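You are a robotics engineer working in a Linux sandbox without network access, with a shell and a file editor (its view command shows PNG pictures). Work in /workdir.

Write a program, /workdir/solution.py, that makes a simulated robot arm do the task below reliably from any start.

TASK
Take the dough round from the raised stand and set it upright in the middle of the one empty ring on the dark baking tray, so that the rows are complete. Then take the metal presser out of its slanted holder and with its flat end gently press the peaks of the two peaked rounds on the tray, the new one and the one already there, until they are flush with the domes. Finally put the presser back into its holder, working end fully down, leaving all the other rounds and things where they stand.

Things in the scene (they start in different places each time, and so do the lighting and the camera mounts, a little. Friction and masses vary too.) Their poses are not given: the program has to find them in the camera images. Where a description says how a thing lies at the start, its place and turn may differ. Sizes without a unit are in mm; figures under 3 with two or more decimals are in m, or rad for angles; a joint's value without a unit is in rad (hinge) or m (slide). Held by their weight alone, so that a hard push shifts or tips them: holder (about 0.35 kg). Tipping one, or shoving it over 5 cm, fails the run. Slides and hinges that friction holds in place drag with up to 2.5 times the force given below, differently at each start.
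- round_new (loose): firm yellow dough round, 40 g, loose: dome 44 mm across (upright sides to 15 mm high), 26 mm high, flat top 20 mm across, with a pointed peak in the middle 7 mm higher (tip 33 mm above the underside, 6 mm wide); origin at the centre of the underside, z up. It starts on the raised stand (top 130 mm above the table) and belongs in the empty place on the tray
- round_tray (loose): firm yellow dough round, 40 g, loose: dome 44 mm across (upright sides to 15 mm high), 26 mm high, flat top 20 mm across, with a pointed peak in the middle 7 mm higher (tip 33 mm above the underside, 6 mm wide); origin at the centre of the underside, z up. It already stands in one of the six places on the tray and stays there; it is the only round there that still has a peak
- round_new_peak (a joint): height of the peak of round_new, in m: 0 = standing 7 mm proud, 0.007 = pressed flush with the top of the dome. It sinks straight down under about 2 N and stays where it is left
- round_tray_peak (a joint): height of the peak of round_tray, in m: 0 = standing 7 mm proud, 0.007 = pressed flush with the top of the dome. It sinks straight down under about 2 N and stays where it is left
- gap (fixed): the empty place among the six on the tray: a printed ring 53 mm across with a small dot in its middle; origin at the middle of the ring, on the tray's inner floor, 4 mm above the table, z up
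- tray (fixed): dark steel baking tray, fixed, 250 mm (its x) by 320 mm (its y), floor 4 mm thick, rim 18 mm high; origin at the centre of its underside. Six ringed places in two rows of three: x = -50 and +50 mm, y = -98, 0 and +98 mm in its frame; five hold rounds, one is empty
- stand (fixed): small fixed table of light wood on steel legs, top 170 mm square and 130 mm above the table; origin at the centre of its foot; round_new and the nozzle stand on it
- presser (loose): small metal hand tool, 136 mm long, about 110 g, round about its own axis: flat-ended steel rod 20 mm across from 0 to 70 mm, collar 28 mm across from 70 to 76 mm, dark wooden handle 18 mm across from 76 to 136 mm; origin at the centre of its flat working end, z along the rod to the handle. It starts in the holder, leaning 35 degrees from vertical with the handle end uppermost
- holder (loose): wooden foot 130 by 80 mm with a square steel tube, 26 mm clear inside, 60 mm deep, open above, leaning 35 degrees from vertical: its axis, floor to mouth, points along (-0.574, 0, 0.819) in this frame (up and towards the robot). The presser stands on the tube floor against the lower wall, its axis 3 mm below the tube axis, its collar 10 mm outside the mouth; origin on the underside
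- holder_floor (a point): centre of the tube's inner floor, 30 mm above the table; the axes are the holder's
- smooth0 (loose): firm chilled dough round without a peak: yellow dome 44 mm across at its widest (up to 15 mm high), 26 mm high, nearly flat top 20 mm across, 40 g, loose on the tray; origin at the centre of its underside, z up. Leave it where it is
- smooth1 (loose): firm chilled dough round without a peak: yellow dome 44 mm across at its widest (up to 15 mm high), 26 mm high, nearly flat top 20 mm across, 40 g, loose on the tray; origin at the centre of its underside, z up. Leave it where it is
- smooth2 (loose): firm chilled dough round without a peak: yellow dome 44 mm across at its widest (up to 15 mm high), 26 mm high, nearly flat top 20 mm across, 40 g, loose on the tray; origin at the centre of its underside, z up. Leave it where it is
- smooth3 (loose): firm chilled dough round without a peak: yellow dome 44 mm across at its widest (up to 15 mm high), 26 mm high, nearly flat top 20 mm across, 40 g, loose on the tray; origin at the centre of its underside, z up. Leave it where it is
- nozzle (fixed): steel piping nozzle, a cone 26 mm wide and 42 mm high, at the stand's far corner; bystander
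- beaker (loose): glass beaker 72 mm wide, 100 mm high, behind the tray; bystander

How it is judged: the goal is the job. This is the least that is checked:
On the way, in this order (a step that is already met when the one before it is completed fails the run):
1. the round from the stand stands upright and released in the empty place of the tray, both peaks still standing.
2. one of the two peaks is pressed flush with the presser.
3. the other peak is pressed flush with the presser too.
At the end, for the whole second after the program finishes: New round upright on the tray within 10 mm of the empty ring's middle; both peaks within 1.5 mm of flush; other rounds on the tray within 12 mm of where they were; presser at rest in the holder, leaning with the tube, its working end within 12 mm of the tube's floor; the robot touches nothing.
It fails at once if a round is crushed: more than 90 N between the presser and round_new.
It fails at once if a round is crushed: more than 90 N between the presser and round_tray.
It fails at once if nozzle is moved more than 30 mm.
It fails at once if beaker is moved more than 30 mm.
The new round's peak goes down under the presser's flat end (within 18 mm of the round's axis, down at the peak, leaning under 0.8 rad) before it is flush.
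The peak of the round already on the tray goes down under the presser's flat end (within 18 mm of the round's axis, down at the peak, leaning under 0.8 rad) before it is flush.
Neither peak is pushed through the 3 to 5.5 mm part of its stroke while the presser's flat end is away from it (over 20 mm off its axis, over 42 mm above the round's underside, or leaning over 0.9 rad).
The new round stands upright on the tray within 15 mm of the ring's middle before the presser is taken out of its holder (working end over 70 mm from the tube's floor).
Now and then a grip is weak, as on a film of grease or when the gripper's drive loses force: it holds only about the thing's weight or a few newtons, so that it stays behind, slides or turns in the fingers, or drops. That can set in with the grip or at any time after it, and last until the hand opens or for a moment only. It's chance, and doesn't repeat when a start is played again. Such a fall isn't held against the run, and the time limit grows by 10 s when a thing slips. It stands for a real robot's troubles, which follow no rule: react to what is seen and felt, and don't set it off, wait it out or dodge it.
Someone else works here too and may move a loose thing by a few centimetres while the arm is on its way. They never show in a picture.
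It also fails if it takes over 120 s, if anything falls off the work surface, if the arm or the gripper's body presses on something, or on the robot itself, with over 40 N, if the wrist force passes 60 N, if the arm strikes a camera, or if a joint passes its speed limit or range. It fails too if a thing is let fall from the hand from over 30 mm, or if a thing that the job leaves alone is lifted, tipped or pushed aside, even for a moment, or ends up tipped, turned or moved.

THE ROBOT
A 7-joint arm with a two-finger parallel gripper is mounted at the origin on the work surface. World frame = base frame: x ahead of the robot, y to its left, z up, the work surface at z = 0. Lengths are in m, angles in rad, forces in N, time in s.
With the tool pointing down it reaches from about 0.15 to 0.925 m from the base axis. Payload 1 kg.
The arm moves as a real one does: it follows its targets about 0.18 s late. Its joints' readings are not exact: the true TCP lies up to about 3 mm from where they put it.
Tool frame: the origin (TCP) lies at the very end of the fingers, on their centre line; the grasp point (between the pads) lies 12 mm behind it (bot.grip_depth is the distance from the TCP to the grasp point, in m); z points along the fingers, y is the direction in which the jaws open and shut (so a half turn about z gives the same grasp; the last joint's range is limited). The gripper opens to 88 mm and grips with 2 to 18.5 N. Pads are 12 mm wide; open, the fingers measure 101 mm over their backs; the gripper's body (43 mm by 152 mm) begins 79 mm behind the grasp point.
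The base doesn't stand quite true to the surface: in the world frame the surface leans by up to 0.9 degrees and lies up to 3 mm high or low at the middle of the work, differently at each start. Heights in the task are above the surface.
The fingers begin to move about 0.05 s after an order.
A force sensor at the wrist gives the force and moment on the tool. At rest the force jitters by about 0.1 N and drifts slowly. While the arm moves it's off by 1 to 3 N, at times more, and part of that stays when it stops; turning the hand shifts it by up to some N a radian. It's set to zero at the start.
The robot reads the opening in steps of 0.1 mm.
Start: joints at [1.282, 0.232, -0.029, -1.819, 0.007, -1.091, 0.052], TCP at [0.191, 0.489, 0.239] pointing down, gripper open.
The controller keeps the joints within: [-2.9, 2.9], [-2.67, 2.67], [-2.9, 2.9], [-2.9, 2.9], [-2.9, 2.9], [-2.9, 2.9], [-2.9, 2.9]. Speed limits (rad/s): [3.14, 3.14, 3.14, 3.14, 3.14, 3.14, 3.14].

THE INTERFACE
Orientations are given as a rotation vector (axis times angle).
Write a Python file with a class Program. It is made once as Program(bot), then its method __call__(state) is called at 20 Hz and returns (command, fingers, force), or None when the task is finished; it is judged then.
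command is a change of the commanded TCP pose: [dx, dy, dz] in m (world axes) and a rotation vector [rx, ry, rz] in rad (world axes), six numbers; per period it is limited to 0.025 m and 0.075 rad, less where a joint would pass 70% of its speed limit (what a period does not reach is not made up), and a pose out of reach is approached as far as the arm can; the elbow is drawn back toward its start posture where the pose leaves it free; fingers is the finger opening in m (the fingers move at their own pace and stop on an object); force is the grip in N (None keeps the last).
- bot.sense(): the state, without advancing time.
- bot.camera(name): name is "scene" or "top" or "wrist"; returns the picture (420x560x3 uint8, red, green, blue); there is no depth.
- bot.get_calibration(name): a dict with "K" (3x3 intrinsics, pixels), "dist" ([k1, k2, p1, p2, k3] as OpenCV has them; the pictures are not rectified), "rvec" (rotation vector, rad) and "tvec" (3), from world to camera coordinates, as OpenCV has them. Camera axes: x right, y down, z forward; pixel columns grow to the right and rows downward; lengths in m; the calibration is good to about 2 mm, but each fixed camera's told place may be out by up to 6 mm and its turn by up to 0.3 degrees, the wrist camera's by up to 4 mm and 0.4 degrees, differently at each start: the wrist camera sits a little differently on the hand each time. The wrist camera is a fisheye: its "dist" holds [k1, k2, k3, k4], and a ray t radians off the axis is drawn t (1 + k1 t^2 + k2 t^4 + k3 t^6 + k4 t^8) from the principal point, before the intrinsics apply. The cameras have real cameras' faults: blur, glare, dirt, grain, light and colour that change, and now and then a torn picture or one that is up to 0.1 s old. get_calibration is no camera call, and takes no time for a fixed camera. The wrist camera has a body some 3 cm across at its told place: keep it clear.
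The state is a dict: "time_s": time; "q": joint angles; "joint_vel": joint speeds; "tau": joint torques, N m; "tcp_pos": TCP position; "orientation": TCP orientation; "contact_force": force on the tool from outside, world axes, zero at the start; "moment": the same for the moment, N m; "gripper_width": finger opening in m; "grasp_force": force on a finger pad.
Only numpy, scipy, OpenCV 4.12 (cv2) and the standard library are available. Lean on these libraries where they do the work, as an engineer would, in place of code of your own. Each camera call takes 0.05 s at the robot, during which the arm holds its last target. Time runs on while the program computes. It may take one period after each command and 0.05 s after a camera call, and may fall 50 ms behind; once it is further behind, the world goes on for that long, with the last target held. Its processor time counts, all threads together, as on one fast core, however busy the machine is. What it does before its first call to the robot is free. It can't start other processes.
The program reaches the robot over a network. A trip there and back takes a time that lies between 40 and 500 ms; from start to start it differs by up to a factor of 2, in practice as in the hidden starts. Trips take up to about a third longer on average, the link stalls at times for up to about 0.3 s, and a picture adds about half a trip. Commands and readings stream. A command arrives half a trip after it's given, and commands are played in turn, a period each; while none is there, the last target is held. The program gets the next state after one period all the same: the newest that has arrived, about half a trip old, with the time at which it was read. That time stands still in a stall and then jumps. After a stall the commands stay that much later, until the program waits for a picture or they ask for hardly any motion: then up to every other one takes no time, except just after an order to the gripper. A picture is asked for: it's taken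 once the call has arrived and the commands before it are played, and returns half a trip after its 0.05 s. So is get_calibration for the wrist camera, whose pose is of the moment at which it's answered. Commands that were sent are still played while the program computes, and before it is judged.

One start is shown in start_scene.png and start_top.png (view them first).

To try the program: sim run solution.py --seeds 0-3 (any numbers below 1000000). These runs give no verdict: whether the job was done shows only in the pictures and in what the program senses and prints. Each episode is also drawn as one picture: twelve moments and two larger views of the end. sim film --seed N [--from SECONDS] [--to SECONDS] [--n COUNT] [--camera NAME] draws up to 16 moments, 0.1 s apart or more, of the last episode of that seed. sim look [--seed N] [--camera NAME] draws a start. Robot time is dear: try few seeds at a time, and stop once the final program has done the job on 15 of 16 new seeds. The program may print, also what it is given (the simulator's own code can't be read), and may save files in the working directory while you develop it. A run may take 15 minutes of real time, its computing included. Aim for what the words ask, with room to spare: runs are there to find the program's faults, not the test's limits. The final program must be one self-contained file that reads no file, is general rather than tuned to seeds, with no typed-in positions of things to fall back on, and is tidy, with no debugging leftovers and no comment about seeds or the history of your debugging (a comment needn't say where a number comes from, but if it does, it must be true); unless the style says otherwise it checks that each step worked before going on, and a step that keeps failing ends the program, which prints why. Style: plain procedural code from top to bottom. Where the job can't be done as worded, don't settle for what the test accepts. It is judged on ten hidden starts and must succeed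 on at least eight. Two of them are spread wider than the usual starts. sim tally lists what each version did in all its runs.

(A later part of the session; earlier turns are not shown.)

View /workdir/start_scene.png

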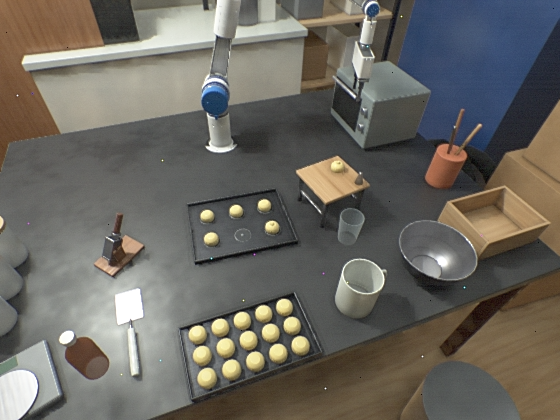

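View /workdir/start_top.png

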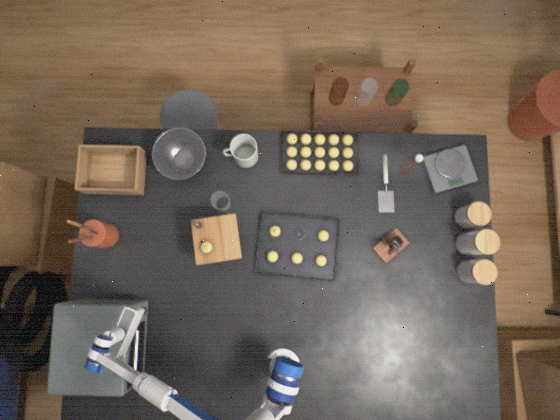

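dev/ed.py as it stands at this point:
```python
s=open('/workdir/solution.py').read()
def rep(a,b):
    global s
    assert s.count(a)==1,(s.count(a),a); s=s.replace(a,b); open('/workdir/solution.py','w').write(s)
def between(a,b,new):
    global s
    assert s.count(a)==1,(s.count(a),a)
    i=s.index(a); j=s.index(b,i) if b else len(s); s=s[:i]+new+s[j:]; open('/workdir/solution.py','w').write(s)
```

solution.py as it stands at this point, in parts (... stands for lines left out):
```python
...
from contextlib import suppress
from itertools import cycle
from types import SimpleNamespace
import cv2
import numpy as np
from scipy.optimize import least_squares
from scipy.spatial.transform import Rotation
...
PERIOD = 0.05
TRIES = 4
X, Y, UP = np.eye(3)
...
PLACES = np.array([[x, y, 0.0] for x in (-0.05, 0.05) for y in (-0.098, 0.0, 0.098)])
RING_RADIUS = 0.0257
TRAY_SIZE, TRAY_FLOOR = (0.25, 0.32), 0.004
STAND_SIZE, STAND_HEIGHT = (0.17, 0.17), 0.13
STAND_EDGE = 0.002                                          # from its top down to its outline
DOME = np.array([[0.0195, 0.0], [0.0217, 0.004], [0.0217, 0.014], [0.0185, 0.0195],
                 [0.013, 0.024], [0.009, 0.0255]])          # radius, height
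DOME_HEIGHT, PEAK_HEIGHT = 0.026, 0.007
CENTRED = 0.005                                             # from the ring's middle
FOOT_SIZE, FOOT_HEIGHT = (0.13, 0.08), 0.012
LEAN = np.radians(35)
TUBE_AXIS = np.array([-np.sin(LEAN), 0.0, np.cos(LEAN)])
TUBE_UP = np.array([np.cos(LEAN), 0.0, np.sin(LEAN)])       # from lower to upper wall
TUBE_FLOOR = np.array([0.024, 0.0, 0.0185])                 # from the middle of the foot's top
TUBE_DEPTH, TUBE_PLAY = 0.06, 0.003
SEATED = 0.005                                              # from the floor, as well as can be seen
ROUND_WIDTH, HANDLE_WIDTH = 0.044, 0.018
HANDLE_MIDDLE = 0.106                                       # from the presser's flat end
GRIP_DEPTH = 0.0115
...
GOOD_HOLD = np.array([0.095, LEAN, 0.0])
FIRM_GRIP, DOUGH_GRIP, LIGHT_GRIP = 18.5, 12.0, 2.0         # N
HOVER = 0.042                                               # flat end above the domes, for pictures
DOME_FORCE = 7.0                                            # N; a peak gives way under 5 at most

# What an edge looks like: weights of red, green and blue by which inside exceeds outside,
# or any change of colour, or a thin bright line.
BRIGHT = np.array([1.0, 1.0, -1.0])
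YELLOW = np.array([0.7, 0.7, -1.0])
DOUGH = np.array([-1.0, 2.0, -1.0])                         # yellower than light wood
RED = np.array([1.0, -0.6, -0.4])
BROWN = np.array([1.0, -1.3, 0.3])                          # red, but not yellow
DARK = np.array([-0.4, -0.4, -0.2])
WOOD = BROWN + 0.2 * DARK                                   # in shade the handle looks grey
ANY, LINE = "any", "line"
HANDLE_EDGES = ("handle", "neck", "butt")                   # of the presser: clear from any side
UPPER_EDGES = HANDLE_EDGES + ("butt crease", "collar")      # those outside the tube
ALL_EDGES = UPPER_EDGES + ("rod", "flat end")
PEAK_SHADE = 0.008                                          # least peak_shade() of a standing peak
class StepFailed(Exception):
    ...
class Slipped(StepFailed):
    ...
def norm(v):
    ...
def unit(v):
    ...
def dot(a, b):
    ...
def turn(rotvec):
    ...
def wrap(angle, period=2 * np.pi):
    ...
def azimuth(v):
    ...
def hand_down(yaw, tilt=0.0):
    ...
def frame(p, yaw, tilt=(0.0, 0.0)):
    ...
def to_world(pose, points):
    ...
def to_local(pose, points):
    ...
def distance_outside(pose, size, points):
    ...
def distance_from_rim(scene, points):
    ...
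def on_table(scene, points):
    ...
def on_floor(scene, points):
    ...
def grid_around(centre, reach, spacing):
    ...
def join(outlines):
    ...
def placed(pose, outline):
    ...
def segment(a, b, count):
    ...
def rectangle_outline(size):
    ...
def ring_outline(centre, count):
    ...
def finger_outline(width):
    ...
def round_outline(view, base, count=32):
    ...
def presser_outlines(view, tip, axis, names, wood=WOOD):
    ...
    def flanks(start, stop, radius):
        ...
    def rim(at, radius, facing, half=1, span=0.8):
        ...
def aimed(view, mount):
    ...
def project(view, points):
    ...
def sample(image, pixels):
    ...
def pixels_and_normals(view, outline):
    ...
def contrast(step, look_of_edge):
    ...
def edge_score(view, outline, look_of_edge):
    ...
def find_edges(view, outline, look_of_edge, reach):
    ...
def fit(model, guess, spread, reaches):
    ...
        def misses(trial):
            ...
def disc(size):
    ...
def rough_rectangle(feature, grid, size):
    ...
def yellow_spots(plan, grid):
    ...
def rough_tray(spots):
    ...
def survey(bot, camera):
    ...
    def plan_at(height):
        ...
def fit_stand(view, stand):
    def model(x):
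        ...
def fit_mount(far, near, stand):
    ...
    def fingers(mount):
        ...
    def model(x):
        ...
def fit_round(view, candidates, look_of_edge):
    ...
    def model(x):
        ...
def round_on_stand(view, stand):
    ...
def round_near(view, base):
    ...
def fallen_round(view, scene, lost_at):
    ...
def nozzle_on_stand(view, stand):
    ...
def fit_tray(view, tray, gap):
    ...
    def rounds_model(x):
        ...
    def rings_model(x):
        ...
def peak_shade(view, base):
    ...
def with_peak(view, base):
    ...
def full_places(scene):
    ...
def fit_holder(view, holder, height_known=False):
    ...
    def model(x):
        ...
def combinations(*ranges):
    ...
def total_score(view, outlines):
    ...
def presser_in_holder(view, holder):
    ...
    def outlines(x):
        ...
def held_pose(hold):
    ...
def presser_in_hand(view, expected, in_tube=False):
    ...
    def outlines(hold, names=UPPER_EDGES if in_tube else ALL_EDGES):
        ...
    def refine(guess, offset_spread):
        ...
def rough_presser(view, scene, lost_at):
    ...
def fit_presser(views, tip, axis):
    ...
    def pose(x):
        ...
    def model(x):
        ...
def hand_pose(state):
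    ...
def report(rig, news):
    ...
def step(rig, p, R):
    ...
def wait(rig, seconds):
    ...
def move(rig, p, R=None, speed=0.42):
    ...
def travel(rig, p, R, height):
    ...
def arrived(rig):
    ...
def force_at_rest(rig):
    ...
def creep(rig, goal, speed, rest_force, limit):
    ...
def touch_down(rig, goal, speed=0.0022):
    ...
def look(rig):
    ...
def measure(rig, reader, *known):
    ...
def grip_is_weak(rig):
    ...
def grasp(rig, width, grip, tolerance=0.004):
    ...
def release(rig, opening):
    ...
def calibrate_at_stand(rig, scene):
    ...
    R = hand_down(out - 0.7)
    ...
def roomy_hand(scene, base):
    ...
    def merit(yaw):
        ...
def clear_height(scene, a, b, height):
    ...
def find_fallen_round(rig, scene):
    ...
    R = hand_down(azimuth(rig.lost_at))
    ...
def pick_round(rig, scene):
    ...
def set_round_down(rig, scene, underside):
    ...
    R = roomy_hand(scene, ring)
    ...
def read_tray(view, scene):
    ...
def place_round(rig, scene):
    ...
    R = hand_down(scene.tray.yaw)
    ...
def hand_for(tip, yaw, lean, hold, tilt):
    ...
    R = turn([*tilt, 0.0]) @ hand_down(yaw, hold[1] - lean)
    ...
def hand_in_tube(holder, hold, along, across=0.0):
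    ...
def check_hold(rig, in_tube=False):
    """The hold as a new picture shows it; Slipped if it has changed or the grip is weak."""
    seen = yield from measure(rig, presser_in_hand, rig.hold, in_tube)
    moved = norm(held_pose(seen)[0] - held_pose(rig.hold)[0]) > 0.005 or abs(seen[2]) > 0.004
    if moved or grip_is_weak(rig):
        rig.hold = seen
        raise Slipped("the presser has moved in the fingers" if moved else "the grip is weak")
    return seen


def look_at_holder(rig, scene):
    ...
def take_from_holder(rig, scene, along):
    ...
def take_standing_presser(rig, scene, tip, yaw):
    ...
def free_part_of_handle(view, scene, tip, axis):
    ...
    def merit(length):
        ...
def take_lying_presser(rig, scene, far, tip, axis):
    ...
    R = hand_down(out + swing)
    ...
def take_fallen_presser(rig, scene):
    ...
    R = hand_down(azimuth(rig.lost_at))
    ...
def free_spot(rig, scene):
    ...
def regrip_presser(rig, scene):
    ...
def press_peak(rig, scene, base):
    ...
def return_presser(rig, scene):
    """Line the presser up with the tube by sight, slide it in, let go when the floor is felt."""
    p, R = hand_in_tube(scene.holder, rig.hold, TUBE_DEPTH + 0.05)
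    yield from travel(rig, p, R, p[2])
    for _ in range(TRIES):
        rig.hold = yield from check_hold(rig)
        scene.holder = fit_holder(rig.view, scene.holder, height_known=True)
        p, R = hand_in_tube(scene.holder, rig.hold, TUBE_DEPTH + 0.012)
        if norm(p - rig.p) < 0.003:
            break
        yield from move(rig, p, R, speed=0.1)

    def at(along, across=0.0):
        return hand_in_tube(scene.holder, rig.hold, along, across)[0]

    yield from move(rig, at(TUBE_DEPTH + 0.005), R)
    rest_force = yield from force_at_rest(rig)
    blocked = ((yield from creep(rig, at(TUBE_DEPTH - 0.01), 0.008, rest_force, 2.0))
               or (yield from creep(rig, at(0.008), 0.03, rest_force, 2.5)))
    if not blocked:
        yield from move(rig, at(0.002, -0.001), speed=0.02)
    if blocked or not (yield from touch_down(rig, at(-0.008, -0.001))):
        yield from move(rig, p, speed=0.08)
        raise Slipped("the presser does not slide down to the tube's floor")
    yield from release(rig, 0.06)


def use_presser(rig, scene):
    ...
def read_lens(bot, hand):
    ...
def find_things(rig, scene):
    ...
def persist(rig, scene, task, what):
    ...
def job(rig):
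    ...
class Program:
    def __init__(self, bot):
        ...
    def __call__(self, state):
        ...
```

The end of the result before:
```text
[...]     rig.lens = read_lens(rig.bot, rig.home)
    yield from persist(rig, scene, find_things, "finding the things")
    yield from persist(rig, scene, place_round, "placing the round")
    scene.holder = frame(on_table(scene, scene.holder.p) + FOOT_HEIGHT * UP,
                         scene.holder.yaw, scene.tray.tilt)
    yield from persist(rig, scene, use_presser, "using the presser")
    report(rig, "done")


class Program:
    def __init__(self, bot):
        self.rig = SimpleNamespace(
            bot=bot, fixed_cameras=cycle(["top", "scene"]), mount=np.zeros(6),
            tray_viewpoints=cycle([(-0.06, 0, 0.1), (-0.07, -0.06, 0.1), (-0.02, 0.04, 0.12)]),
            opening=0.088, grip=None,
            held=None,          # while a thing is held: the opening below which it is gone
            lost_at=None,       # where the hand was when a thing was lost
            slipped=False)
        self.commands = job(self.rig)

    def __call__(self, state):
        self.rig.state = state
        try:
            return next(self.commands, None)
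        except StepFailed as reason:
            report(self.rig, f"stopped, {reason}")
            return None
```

```bash
cd /workdir && cp solution.py dev/v10.py && python3 - <<'E'
import sys; sys.path.insert(0,'dev')
from ed import *
rep("abs(seen[2]) > 0.004","abs(seen[2]) > 0.006")
rep("YELLOW = np.array([0.7, 0.7, -1.0])","YELLOW = np.array([0.55, 0.55, -1.0])")
rep("""        yield from move(rig, at(0.002, -0.001), speed=0.02)
    if blocked or not (yield from touch_down(rig, at(-0.008, -0.001))):
""","""        yield from move(rig, at(0.002, -0.001), speed=0.02)
        rest_force = yield from force_at_rest(rig)
    if blocked or not (yield from creep(rig, at(-0.008, -0.001), 0.0022, rest_force, 0.8)):
""")
E
diff dev/v10.py solution.py; python3 dev/t_coarse2.py; ls data | head -50; cat dev/t_coarse2.py
```

```text
55c55
< YELLOW = np.array([0.7, 0.7, -1.0])
---
> YELLOW = np.array([0.55, 0.55, -1.0])
937c937
<     moved = norm(held_pose(seen)[0] - held_pose(rig.hold)[0]) > 0.005 or abs(seen[2]) > 0.004
---
>     moved = norm(held_pose(seen)[0] - held_pose(rig.hold)[0]) > 0.005 or abs(seen[2]) > 0.006
1136c1136,1137
<     if blocked or not (yield from touch_down(rig, at(-0.008, -0.001))):
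---
>         rest_force = yield from force_at_rest(rig)
>     if blocked or not (yield from creep(rig, at(-0.008, -0.001), 0.0022, rest_force, 0.8)):
ex1_1799214608.pkl
ex2_179921522796.pkl
ex2_179921526130.pkl
ex2_179921529234.pkl
ex2_179921532714.pkl
look
mounts.pkl
s0.pkl
s1.pkl
s2.pkl
s206.pkl
s3.pkl
s4i.pkl
s5i.pkl
s6i.pkl
s7i.pkl
import sys,pickle,glob; sys.path[:0]=['.','dev']
import solution as S, base, cv2, numpy as np
cal=pickle.load(open(glob.glob('data/ex1*')[0],'rb'))[1][0][2]
bad=0
for f in sorted(glob.glob('data/look/top_*')):
    im=cv2.imread(f)[:,:,::-1].copy(); t,h,s=base.survey(im,cal)
    try: sc=S.survey(S.SimpleNamespace(camera=lambda n:im,get_calibration=lambda n:cal),'top')
    except S.StepFailed as e: print(f,e); continue
    g=t[1]+base.rot_z(t[2])[:2,:2]@base.PLACES[t[3]]
    e=[S.norm(S.to_world(sc.tray,S.PLACES[sc.gap])[:2]-g),S.norm(sc.holder.p[:2]-h[1]),S.norm(sc.stand.p[:2]-s[1])]
    if max(e)>0.009: print(f,e)
print('done')
Traceback (most recent call last):
  File "/workdir/dev/t_coarse2.py", line 10, in <module>
    e=[S.norm(S.to_world(sc.tray,S.PLACES[sc.gap])[:2]-g),S.norm(sc.holder.p[:2]-h[1]),S.norm(sc.stand.p[:2]-s[1])]
                         ^^^^^^^
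AttributeError: 'tuple' object has no attribute 'tray'
```

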